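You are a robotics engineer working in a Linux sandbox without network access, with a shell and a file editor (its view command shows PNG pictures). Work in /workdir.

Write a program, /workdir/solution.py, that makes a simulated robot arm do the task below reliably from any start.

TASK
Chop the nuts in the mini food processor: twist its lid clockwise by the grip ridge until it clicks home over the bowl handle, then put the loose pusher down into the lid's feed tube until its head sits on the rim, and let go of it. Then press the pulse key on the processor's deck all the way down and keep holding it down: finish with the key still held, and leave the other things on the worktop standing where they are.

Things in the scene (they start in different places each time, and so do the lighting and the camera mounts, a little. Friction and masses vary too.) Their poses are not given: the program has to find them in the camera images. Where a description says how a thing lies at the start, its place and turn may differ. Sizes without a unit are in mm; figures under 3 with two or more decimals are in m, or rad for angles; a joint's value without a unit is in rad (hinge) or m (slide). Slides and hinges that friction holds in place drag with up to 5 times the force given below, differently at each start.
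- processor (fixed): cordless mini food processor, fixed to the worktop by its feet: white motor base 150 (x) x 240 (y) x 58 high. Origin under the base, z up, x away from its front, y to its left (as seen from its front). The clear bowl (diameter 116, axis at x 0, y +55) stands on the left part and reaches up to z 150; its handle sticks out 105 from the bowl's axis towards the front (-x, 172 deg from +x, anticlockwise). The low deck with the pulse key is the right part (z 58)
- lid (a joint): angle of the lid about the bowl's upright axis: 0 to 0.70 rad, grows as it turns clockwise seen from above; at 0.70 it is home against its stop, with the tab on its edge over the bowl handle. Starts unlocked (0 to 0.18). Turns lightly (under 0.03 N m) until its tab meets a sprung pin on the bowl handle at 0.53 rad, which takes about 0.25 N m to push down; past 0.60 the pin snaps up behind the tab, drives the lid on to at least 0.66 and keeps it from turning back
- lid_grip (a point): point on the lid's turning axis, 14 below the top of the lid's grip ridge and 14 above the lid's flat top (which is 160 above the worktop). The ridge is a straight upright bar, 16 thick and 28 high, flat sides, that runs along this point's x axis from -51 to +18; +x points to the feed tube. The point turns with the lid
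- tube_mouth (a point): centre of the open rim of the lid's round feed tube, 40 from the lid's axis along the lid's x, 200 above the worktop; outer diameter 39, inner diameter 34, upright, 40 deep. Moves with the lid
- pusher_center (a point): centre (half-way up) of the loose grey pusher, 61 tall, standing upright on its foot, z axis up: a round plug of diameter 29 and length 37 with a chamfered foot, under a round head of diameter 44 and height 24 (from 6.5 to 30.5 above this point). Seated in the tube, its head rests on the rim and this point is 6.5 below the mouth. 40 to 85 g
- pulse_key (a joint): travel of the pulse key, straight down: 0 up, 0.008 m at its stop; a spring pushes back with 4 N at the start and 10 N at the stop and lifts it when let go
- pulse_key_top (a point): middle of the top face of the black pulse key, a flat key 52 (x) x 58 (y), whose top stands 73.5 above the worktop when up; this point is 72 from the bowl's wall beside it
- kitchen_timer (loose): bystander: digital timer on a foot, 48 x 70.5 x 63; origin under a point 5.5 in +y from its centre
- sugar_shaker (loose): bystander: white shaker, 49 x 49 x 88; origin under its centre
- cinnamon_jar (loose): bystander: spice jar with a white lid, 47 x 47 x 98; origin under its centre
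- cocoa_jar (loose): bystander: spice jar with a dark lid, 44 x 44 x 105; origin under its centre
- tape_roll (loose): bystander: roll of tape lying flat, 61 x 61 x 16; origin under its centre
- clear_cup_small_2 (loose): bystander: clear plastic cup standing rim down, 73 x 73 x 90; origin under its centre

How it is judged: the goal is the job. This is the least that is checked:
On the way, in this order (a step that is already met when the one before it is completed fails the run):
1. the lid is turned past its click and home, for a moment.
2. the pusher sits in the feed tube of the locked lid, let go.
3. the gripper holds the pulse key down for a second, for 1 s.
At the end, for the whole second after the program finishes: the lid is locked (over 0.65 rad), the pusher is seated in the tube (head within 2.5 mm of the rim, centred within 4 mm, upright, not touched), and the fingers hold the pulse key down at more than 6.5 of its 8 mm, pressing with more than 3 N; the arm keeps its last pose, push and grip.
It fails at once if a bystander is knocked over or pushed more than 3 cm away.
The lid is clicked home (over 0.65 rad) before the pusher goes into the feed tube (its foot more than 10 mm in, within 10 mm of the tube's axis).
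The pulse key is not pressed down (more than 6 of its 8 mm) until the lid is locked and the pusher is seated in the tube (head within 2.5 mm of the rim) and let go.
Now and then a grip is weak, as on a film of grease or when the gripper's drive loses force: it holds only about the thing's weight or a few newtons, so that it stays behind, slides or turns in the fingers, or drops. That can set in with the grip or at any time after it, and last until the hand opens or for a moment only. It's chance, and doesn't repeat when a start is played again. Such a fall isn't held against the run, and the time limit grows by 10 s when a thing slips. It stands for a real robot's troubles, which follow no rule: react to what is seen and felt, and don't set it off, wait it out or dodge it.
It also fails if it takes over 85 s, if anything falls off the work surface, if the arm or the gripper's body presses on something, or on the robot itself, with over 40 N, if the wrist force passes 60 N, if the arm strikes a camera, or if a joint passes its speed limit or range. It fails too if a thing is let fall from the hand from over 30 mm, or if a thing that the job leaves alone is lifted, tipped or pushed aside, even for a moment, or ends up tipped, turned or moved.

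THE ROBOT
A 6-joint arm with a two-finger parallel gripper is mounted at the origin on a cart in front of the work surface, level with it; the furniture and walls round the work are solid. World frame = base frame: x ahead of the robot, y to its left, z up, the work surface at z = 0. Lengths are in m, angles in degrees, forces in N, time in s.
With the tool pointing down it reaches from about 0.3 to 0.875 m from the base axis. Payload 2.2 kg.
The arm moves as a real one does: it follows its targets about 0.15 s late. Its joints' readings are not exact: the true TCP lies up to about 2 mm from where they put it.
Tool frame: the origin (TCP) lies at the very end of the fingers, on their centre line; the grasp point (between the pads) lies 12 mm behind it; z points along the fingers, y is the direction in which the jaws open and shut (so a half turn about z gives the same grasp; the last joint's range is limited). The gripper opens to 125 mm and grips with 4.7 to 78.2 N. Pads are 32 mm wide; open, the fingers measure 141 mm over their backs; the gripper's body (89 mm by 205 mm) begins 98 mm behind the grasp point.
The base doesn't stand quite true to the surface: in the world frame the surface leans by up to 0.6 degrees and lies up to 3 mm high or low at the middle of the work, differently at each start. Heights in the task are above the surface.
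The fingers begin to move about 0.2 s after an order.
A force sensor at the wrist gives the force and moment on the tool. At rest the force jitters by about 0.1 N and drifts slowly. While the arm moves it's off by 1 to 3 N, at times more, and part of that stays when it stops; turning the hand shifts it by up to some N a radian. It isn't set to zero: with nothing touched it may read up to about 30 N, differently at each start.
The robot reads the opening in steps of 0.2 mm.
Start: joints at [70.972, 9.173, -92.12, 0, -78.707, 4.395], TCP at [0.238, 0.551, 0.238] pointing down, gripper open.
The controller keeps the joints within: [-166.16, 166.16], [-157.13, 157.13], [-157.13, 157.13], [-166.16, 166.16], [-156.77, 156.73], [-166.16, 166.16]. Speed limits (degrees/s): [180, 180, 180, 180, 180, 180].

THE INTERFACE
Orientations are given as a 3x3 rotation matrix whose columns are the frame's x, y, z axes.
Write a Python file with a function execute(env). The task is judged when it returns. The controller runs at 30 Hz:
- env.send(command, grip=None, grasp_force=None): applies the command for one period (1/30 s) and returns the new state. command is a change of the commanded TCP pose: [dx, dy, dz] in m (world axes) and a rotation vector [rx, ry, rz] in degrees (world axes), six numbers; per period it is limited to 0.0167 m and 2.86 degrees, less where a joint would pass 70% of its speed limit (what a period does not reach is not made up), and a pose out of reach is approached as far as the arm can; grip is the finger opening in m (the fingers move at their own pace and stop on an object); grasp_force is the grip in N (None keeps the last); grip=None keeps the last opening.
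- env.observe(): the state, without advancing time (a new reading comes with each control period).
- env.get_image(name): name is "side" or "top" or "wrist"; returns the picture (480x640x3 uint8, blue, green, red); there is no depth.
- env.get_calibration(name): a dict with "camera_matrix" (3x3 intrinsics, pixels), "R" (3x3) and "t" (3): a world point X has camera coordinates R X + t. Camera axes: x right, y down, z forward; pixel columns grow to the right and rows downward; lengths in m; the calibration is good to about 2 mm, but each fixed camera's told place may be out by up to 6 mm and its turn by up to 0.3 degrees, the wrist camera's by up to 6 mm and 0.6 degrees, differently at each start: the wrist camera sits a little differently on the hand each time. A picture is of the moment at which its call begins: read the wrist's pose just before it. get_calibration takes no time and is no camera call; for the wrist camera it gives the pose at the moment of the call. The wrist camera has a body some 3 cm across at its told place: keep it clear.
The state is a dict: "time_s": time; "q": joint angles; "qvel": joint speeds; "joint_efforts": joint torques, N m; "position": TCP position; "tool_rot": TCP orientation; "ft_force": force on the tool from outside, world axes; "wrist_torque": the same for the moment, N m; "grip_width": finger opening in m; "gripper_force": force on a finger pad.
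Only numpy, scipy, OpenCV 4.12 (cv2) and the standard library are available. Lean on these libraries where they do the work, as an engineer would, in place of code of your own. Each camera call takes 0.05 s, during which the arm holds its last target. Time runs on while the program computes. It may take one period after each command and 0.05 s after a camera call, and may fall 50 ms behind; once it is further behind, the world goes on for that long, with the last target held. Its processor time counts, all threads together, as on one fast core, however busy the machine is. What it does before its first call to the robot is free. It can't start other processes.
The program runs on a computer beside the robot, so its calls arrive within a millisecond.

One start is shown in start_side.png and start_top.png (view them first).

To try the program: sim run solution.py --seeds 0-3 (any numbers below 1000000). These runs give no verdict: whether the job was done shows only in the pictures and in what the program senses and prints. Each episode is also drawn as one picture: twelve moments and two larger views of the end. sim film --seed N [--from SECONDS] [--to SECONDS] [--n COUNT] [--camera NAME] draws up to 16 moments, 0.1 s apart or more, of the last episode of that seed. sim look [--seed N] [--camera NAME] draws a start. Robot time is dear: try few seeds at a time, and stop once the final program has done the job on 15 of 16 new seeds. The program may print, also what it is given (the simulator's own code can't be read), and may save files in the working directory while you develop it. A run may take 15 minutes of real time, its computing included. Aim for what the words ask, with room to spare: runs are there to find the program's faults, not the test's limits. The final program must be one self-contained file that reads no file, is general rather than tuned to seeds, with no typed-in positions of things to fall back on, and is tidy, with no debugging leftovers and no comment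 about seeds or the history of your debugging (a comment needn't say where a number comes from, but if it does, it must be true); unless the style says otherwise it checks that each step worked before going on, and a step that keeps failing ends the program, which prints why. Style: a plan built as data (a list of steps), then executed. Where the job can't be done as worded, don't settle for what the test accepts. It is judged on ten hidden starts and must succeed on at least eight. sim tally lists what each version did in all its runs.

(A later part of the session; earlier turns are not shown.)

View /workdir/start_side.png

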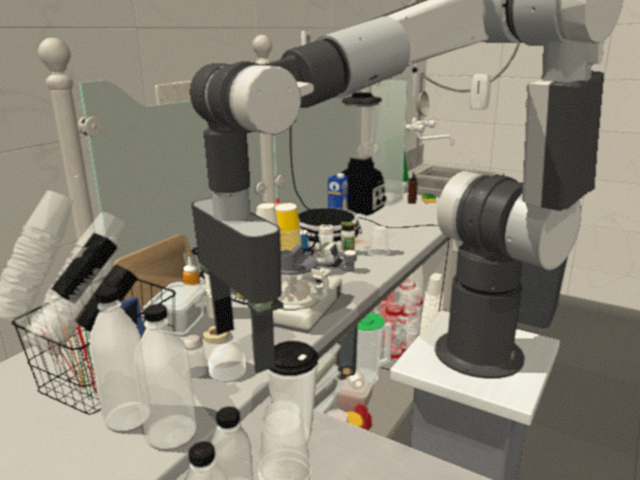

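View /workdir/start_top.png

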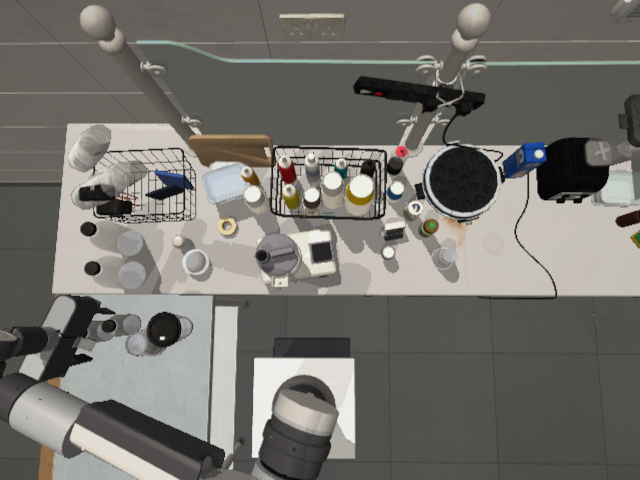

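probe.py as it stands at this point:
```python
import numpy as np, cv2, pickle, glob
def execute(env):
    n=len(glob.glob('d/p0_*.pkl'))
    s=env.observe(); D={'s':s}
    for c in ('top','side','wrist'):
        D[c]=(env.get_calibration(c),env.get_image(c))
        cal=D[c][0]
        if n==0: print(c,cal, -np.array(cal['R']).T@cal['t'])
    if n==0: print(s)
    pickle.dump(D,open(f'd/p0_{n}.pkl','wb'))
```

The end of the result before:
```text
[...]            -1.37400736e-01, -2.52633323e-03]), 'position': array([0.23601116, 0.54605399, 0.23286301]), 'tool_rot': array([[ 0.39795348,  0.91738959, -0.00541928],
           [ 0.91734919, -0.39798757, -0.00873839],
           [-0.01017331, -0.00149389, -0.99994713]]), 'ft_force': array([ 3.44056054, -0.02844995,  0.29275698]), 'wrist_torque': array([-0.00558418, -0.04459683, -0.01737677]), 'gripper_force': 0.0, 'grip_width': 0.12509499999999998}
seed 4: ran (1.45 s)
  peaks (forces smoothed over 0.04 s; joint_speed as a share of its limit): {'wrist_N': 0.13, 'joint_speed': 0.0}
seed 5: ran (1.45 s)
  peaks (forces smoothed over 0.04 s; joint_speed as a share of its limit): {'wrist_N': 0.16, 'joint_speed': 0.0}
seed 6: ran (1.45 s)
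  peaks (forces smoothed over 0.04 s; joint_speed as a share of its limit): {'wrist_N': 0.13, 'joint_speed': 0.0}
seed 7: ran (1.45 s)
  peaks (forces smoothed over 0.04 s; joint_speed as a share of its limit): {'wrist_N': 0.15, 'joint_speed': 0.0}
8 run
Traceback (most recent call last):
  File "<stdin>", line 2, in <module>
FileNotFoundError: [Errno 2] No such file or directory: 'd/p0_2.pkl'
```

```bash
cd /workdir; ls d; python3 - <<'E'
import pickle,cv2,numpy as np,glob
L=[pickle.load(open(f,'rb')) for f in sorted(glob.glob('d/p0_*.pkl'))]
im=[cv2.resize(D['top'][1][160:320,160:480],None,fx=3,fy=3,interpolation=cv2.INTER_CUBIC) for D in L]
cv2.imwrite('d/a.png',np.vstack(im))
cv2.imwrite('d/b.png',L[0]['wrist'][1])
D=L[0];s=D['s'];c=D['wrist'][0]
Rt=s['tool_rot'];print(Rt.T@(-c['R'].T@c['t']-s['position']), Rt.T@c['R'].T)
E
ls pics
```

View /workdir/d/a.png

View /workdir/d/b.png

```text
p0_0.pkl
p0_1.pkl
[ 0.06694257 -0.0134497  -0.20343214] [[-2.30882309e-04 -9.77441869e-01 -2.11204499e-01]
 [ 9.99999957e-01 -1.87108330e-04 -2.27243184e-04]
 [ 1.82598881e-04 -2.11204542e-01  9.77441869e-01]]
look_1.png
look_2.png
look_3.png
look_4.png
```

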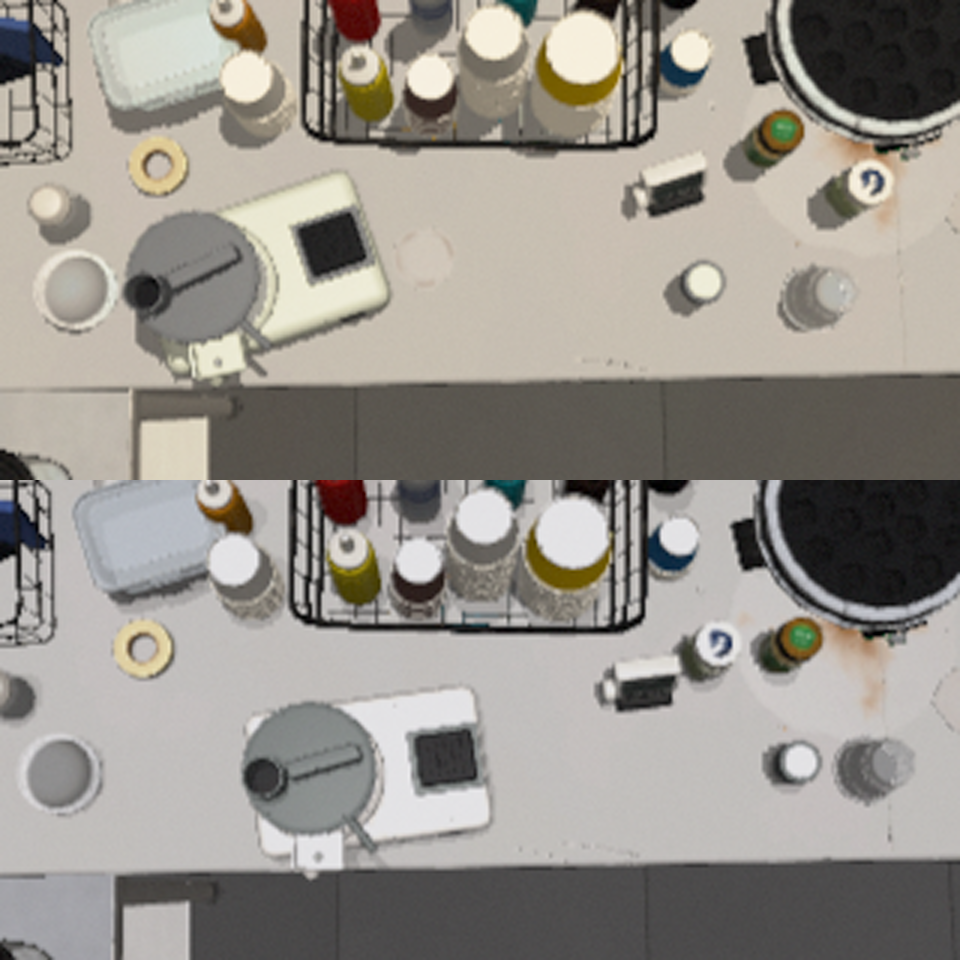

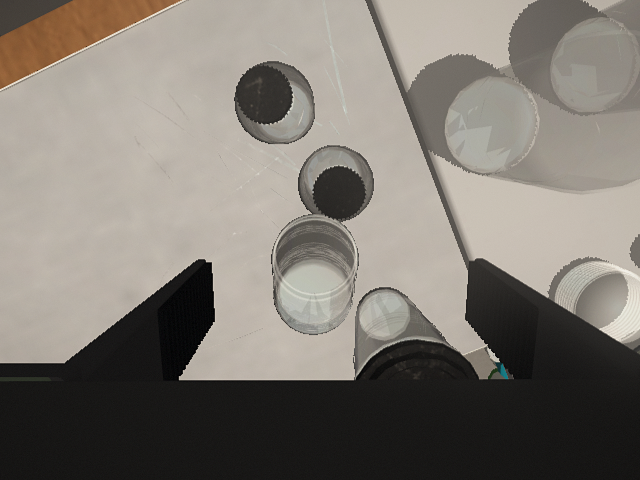

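```bash
cd /workdir; rm d/*.pkl; cat > probe.py <<'E'
import numpy as np, cv2, pickle, os
from scipy.spatial.transform import Rotation as Rot
def down(h):
    c,s=np.cos(np.radians(h)),np.sin(np.radians(h))
    return np.array([[c,s,0],[s,-c,0],[0,0,-1.]])
def execute(env):
    s=env.observe(); tag='%04d'%(int(abs(s['ft_force'][0])*1e6)%10000); print(tag)
    D={'views':[],'log':[]}
    for c in ('top','side'): D[c]=(env.get_calibration(c),env.get_image(c))
    P=s['position'].copy();R=s['tool_rot'].copy()
    def move(p,Rn,T):
        nonlocal P,R,s
        p=np.array(p);p0=P.copy();R0=R.copy();rv=Rot.from_matrix(Rn@R0.T).as_rotvec()
        n=int(T*30)
        for i in range(1,n+16):
            u=min(1,i/n);u=u*u*(3-2*u)
            pp=p0+(p-p0)*u;RR=Rot.from_rotvec(rv*u).as_matrix()@R0
            s=env.send(np.r_[pp-P,Rot.from_matrix(RR@R.T).as_rotvec(degrees=True)])
            P,R=pp,RR;D['log'].append((P,R,s))
        print(round(s['time_s'],2),np.round((s['position']-P)*1e3,1),np.round(Rot.from_matrix(s['tool_rot']@R.T).as_rotvec(degrees=True),2),np.round(s['q'],1),np.round(s['ft_force'],1))
    def snap():
        D['views'].append((env.observe(),env.get_calibration('wrist'),env.get_image('wrist')))
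    move([.238,.551,.36],R,.8)
    move([.45,.05,.33],down(0),2.2);snap()
    move([.45,-.25,.30],down(0),1.5);snap()
    move([.47,.0,.26],down(90),2);snap()
    move([.47,.1,.26],down(-80),3);snap()
    move([.47,-.25,.2],down(-80),2);snap()
    D['top2']=(env.get_calibration('top'),env.get_image('top'))
    D['side2']=(env.get_calibration('side'),env.get_image('side'))
    pickle.dump(D,open(f'd/p1_{tag}.pkl','wb'))
E
sim run probe.py --seeds 0-1
python3 - <<'E'
import pickle,cv2,numpy as np,glob
for k,f in enumerate(sorted(glob.glob('d/p1_*.pkl'))):
    D=pickle.load(open(f,'rb'))
    im=[v[2] for v in D['views']]+[D['side2'][1]]
    cv2.imwrite(f'd/a{k}.png',np.vstack([np.hstack(im[i:i+2]) for i in range(0,6,2)]))
E
```

View /workdir/d/a0.png

View /workdir/d/a1.png

```text
seed 0: ran (16.25 s)
  peaks (forces smoothed over 0.04 s; joint_speed as a share of its limit): {'wrist_N': 1.82, 'joint_speed': 0.51}
  printed:
    9729
    1.4 [2.1 4.4 5.1] [ 0.46 -0.29  0.05] [ 71.    8.5 -79.5   0.  -92.1   4.4] [  3.8   7.6 -12.3]
    4.1 [2.4 4.8 5.7] [-0.12 -0.6   0.09] [  12.9  -13.6 -104.    -0.2  -89.1   12.8] [  9.3   2.  -12.2]
    6.15 [2.8 5.2 5.7] [-0.08 -0.6   0.1 ] [-23.4  -4.8 -99.3   0.2 -84.9 -23.5] [  9.5   2.2 -12.1]
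    8.7 [2.6 4.2 5.7] [ 0.58 -0.1  -0.01] [   5.6   -9.8 -108.1    0.6  -81.6  -84.5] [  1.    7.2 -12. ]
    12.25 [2.5 4.5 5.4] [-0.58 -0.    0.02] [  18.4   -7.9 -106.5   -0.6  -81.6   98.4] [  5.4  -5.9 -12.2]
    14.8 [2.7 4.8 5.7] [-0.6  -0.01  0.07] [ -22.1    0.5 -104.9   -0.6  -74.3   58. ] [  5.2  -6.1 -12.1]
seed 1: ran (16.25 s)
  peaks (forces smoothed over 0.04 s; joint_speed as a share of its limit): {'wrist_N': 1.85, 'joint_speed': 0.51}
  printed:
    1166
    1.4 [2.4 4.3 5.1] [ 0.46 -0.29  0.03] [ 70.9   8.5 -79.5   0.  -92.1   4.4] [ 1.3 -6.9 -2.9]
    4.1 [2.5 4.9 5.7] [-0.11 -0.59  0.09] [  12.9  -13.6 -103.9   -0.2  -89.1   12.8] [-4.2 -6.9 -3.4]
    6.15 [2.9 5.2 5.8] [-0.09 -0.6   0.09] [-23.4  -4.8 -99.3   0.2 -84.9 -23.5] [-4.1 -7.1 -3.1]
    8.7 [2.7 4.2 5.7] [ 0.59 -0.1  -0.01] [   5.6   -9.8 -108.1    0.6  -81.6  -84.5] [ 2.3 -5.6 -3.1]
    12.25 [2.6 4.5 5.5] [-0.58 -0.01  0.02] [  18.4   -7.9 -106.5   -0.6  -81.6   98.4] [-5.9 -1.5 -3.1]
    14.8 [2.8 4.9 5.8] [-0.6  -0.01  0.07] [ -22.     0.5 -104.9   -0.6  -74.3   58. ] [-6.  -1.3 -3.2]
seed 0 drawn, picture: /workdir/pics/film_10_0.png
seed 1 drawn, picture: /workdir/pics/film_10_1.png
2 run
```

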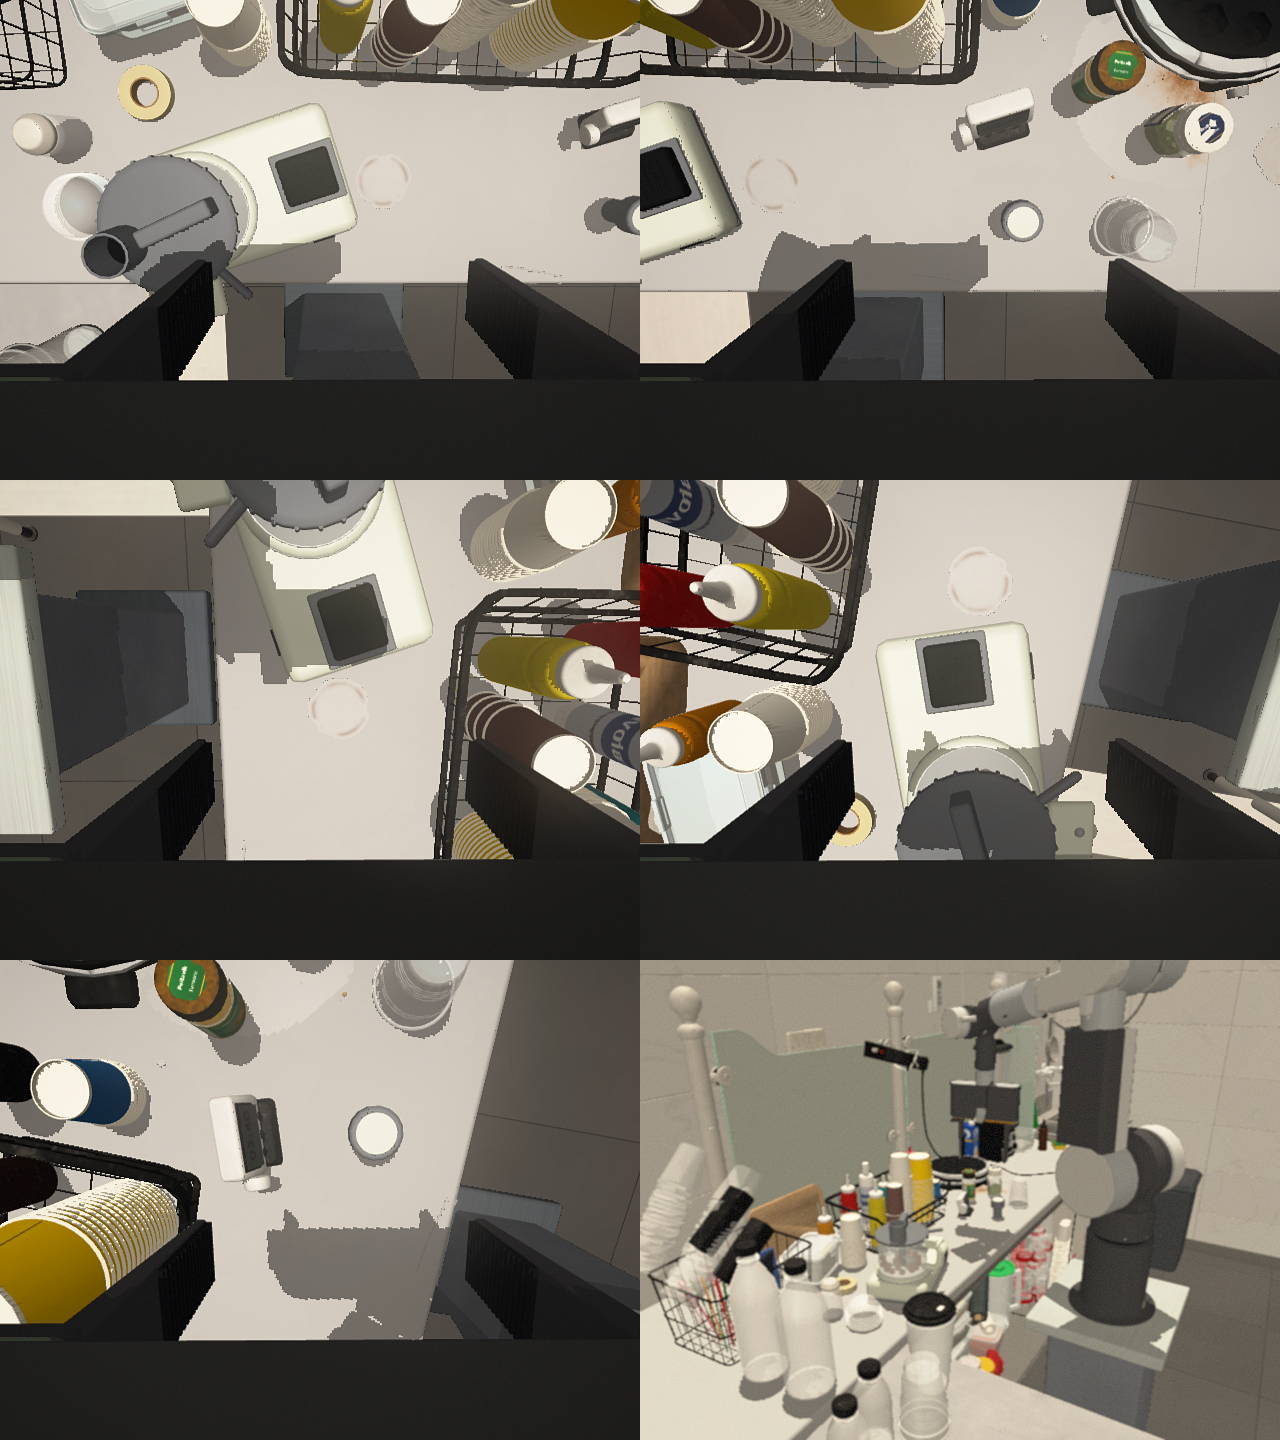

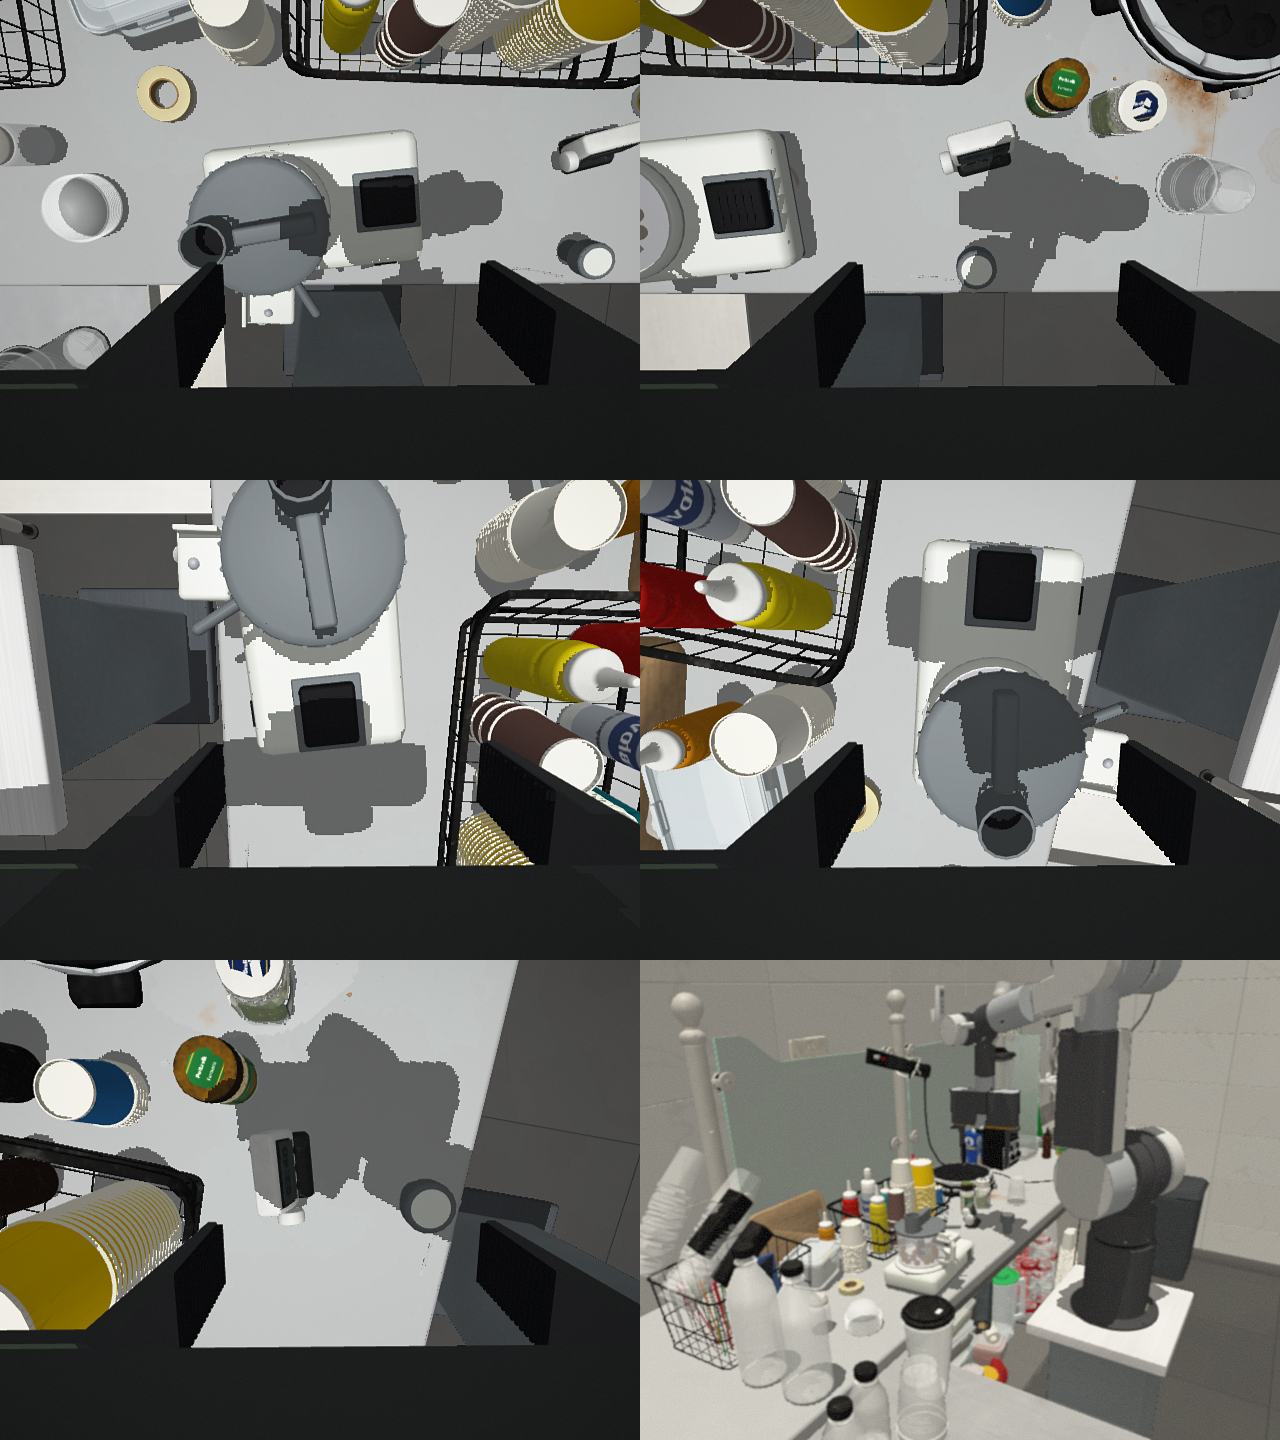

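```bash
cd /workdir; rm pics/look*; for s in $(seq 10 33); do sim look --seed $s --camera top >/dev/null; done; python3 - <<'E'
import pickle,cv2,numpy as np,glob
fs=sorted(glob.glob('pics/look_*.png'),key=lambda f:int(f[10:-4]))
im=[cv2.resize(cv2.imread(f)[170:320,150:490],None,fx=1.5,fy=1.5,interpolation=cv2.INTER_CUBIC) for f in fs]
cv2.imwrite('d/a.png',np.vstack([np.hstack(im[i:i+3]) for i in range(0,24,3)]))
D=[pickle.load(open(f,'rb')) for f in sorted(glob.glob('d/p1_*.pkl'))]
print(glob.glob('d/p1_*.pkl'))
def z(im,x,y): return cv2.resize(im[y:y+200,x:x+240],None,fx=3,fy=3,interpolation=cv2.INTER_CUBIC)
cv2.imwrite('d/b.png',np.vstack([np.hstack([z(D[0]['views'][0][2],150,130),z(D[0]['views'][3][2],250,180)]),np.hstack([z(D[1]['views'][0][2],50,130),z(D[1]['views'][4][2],250,100)])]))
for P,R,s in D[0]['log'][:45:2]: print(np.round((s['position']-P)*1e3,1),np.round(s['q'],2))
E
```

View /workdir/d/a.png

View /workdir/d/b.png

```text
['d/p1_9729.pkl', 'd/p1_1166.pkl']
[ 0.  -0.  -0.6] [ 70.98   9.18 -92.71   0.14 -78.69   4.4 ]
[-0.1 -0.2 -5.5] [ 70.98   9.17 -92.71   0.14 -78.69   4.39]
[ -0.4  -0.9 -12.9] [ 70.98   9.17 -92.57   0.15 -78.93   4.4 ]
[ -0.1  -0.6 -18.8] [ 70.98   9.09 -92.03   0.12 -79.52   4.39]
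[  0.7   0.8 -22.4] [ 7.097e+01  8.900e+00 -9.111e+01  7.000e-02 -8.040e+01  4.390e+00]
[  1.2   2.1 -24.6] [ 7.098e+01  8.690e+00 -8.994e+01  5.000e-02 -8.158e+01  4.390e+00]
[  1.4   2.8 -26.1] [ 7.098e+01  8.490e+00 -8.863e+01  4.000e-02 -8.297e+01  4.390e+00]
[  1.4   3.  -26.6] [ 7.098e+01  8.350e+00 -8.721e+01  4.000e-02 -8.450e+01  4.390e+00]
[  1.5   3.3 -25.2] [ 7.098e+01  8.250e+00 -8.569e+01  4.000e-02 -8.608e+01  4.390e+00]
[  1.6   3.7 -21.9] [ 7.098e+01  8.210e+00 -8.413e+01  4.000e-02 -8.762e+01  4.400e+00]
[  1.7   4.1 -16.7] [ 7.098e+01  8.210e+00 -8.265e+01  4.000e-02 -8.904e+01  4.390e+00]
[ 1.9  4.5 -9.3] [ 7.098e+01  8.210e+00 -8.137e+01  4.000e-02 -9.024e+01  4.380e+00]
[ 2.2  5.  -0.5] [ 7.098e+01  8.220e+00 -8.038e+01  1.000e-02 -9.112e+01  4.370e+00]
[2.4 5.2 4.2] [ 70.97   8.28 -79.82   0.   -91.62   4.37]
[2.1 4.8 4.9] [ 7.098e+01  8.370e+00 -7.964e+01  1.000e-02 -9.187e+01  4.360e+00]
[1.9 4.2 4.3] [ 7.098e+01  8.440e+00 -7.961e+01  1.000e-02 -9.199e+01  4.360e+00]
[1.9 4.  4.2] [ 7.097e+01  8.480e+00 -7.958e+01  2.000e-02 -9.204e+01  4.360e+00]
[2.2 4.1 4.5] [ 7.095e+01  8.490e+00 -7.954e+01  1.000e-02 -9.207e+01  4.360e+00]
[2.3 4.2 4.9] [ 7.095e+01  8.490e+00 -7.950e+01  1.000e-02 -9.207e+01  4.360e+00]
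[2.4 4.3 5.1] [ 7.094e+01  8.490e+00 -7.948e+01  1.000e-02 -9.208e+01  4.350e+00]
[1.9 5.7 5.3] [ 7.093e+01  8.490e+00 -7.946e+01  1.000e-02 -9.208e+01  4.350e+00]
[0.4 9.6 5.6] [ 7.091e+01  8.480e+00 -7.947e+01  2.000e-02 -9.208e+01  4.350e+00]
[-1.4 14.5  6. ] [ 7.078e+01  8.330e+00 -7.963e+01  2.000e-02 -9.206e+01  4.500e+00]
```

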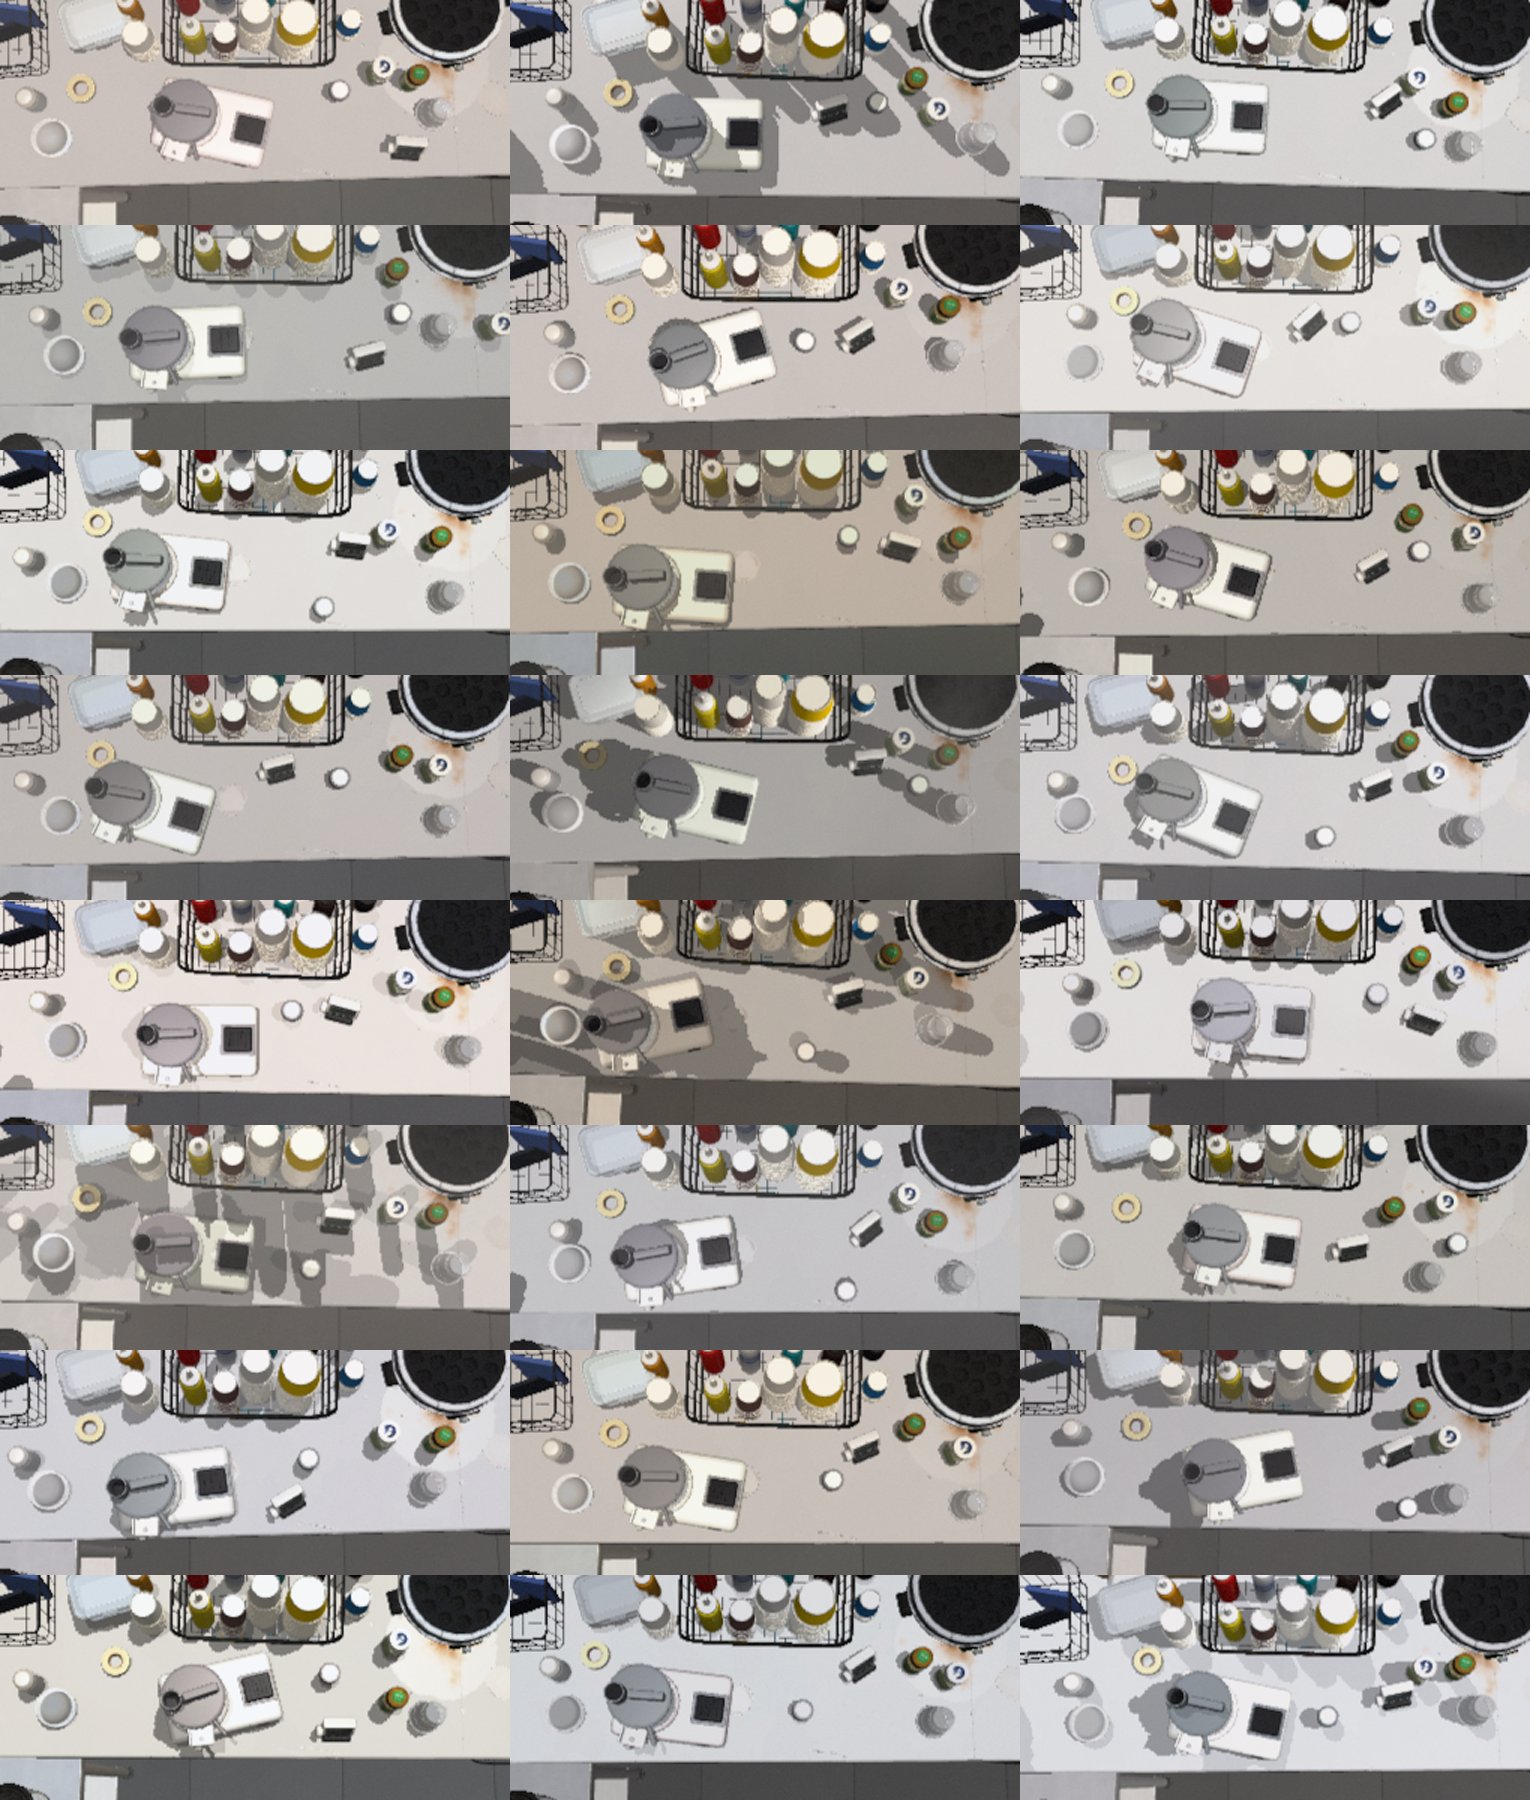

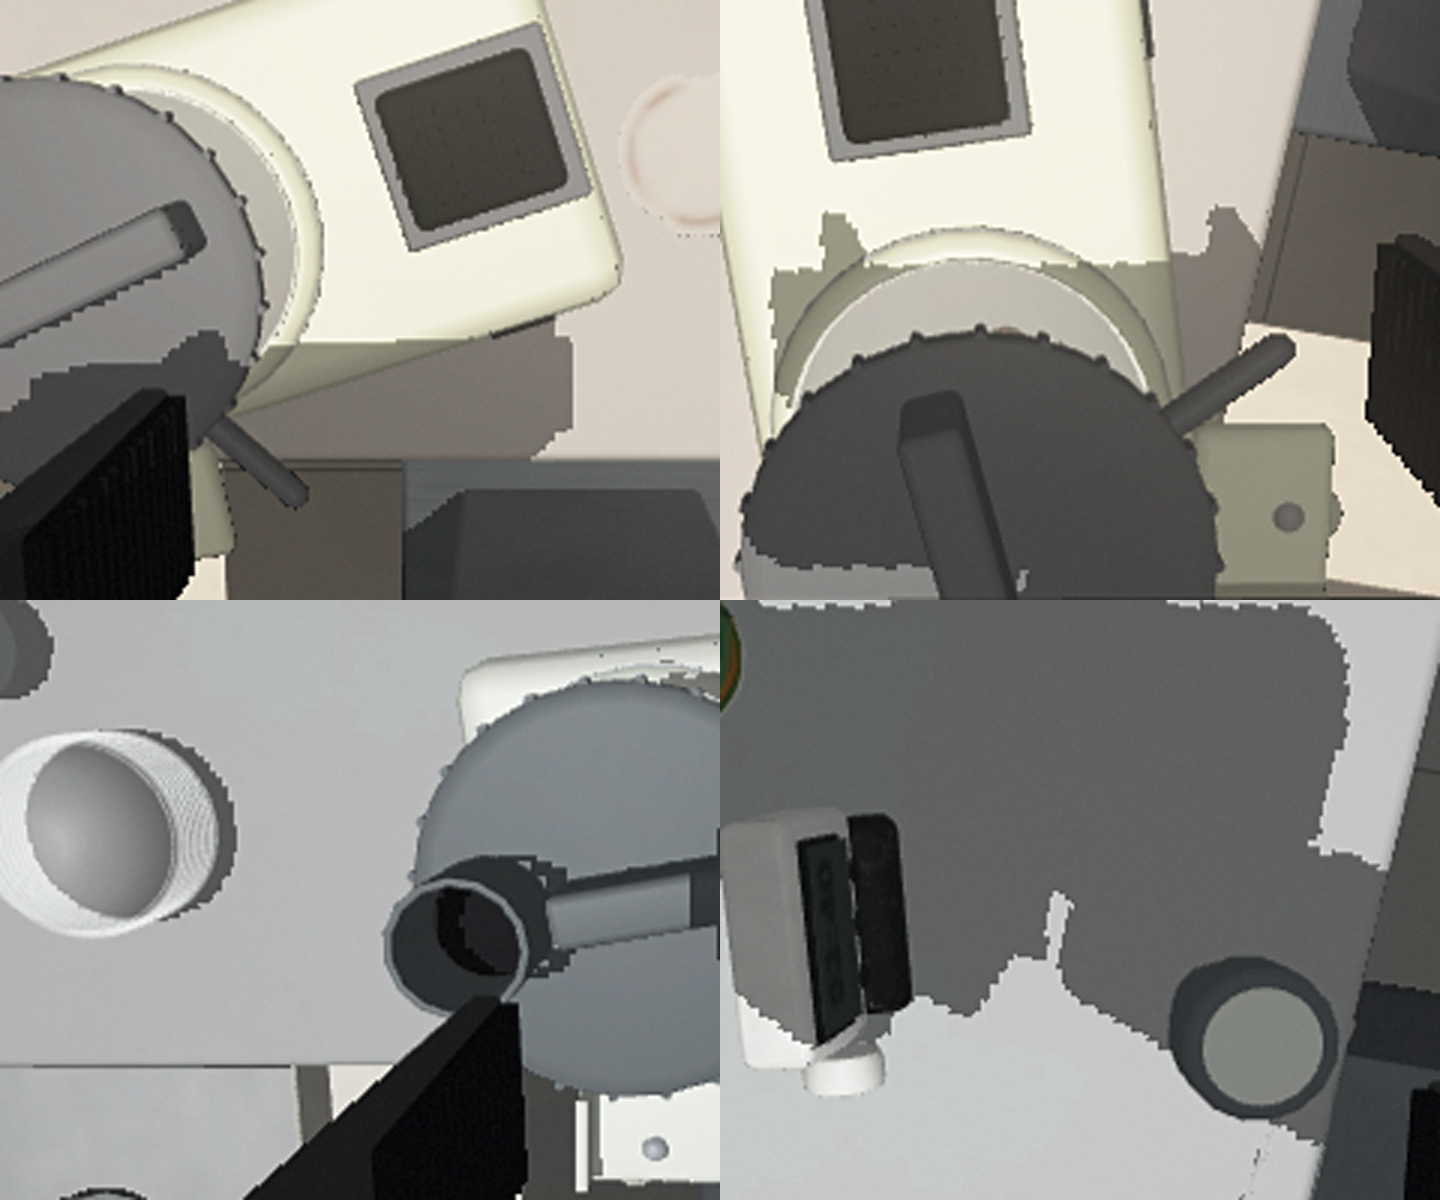

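```bash
cd /workdir; mkdir -p d/tops; cp pics/look_* d/tops/; cat > tools.py <<'E'
import pickle,cv2,numpy as np,glob
def rect(cal,im,z,cx,cy,half,res):
    n=int(2*half/res)
    A=np.array([[0,-res,cx+half],[-res,0,cy+half],[0,0,z],[0,0,1]])
    H=cal['camera_matrix']@np.c_[cal['R'],cal['t']]@A
    o=cv2.warpPerspective(im,H,(n,n),flags=cv2.INTER_CUBIC|cv2.WARP_INVERSE_MAP)
    return o
def tri(obs):
    A=[];b=[]
    for cal,(u,v) in obs:
        P=cal['camera_matrix']@np.c_[cal['R'],cal['t']]
        for r in (u*P[2]-P[0],v*P[2]-P[1]): A.append(r[:3]);b.append(-r[3])
    return np.linalg.lstsq(np.array(A),np.array(b),rcond=None)[0]
E
python3 - <<'E'
from tools import *
D=pickle.load(open('d/p1_1166.pkl','rb'));V=D['views']
c=lambda i:V[i][1]
print('tube',tri([(c(0),(202,245)),(c(3),(366,351))]))
print('yellow bottle tip',tri([(c(3),(59,104))  ,(c(2),(639,203))]), 'cap',tri([(c(3),(97,113)),(c(2),(593,196))]))
print('brown cups',tri([(c(3),(113,8)),(c(2),(568,288))]))
print('white cups left',tri([(c(3),(104,265)),(c(2),(589,33))]))
D0=pickle.load(open('d/p1_9729.pkl','rb'));V0=D0['views'];c0=lambda i:V0[i][1]
print('yellow bottle tip',tri([(c0(3),(50,108))  ,(c0(2),(626,198))]), 'cap',tri([(c0(3),(93,114)),(c0(2),(587,193))]))
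print('brown cups',tri([(c0(3),(114,12)),(c0(2),(563,283))]))
print('white cups left',tri([(c0(3),(100,262)),(c0(2),(580,32))]))
print('pusher',tri([(c0(1),(382,222)),(c0(4),(376,172))]))
print('blue',tri([(c0(4),(61,129)),(D0['top'][0],(395,190))]))
ims=[rect(c(2),V[2][2],.16,.47,.1,.15,.0005),rect(c(3),V[3][2],.0735,.47,.0,.15,.0005),rect(c0(4),V0[4][2],.061,.47,-.27,.15,.0005),rect(c(3),V[3][2],.2,.47,.1,.15,.0005)]
cv2.imwrite('d/a.png',np.vstack([np.hstack(ims[:2]),np.hstack(ims[2:])]))
cv2.imwrite('d/b.png',np.hstack([cv2.resize(D0['top'][1][120:300,220:440],None,fx=4,fy=4,interpolation=cv2.INTER_CUBIC),cv2.resize(D0['side2'][1][170:350,180:400],None,fx=4,fy=4,interpolation=cv2.INTER_CUBIC)]))
E
```

View /workdir/d/a.png

View /workdir/d/b.png

```text
tube [0.44853887 0.15770125 0.22508233]
yellow bottle tip [0.63466396 0.04191408 0.23380721] cap [0.63153891 0.04265231 0.19907581]
brown cups [ 0.63065331 -0.02037848  0.18787032]
white cups left [0.62734483 0.14179138 0.18274471]
yellow bottle tip [0.65631972 0.04248099 0.19810839] cap [0.64549746 0.04274324 0.17250825]
brown cups [ 0.63789454 -0.02230148  0.16977707]
white cups left [0.64773203 0.15359735 0.14015371]
pusher [ 0.44700308 -0.29524089  0.06003602]
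blue [ 0.67696347 -0.28233668  0.09669286]
```

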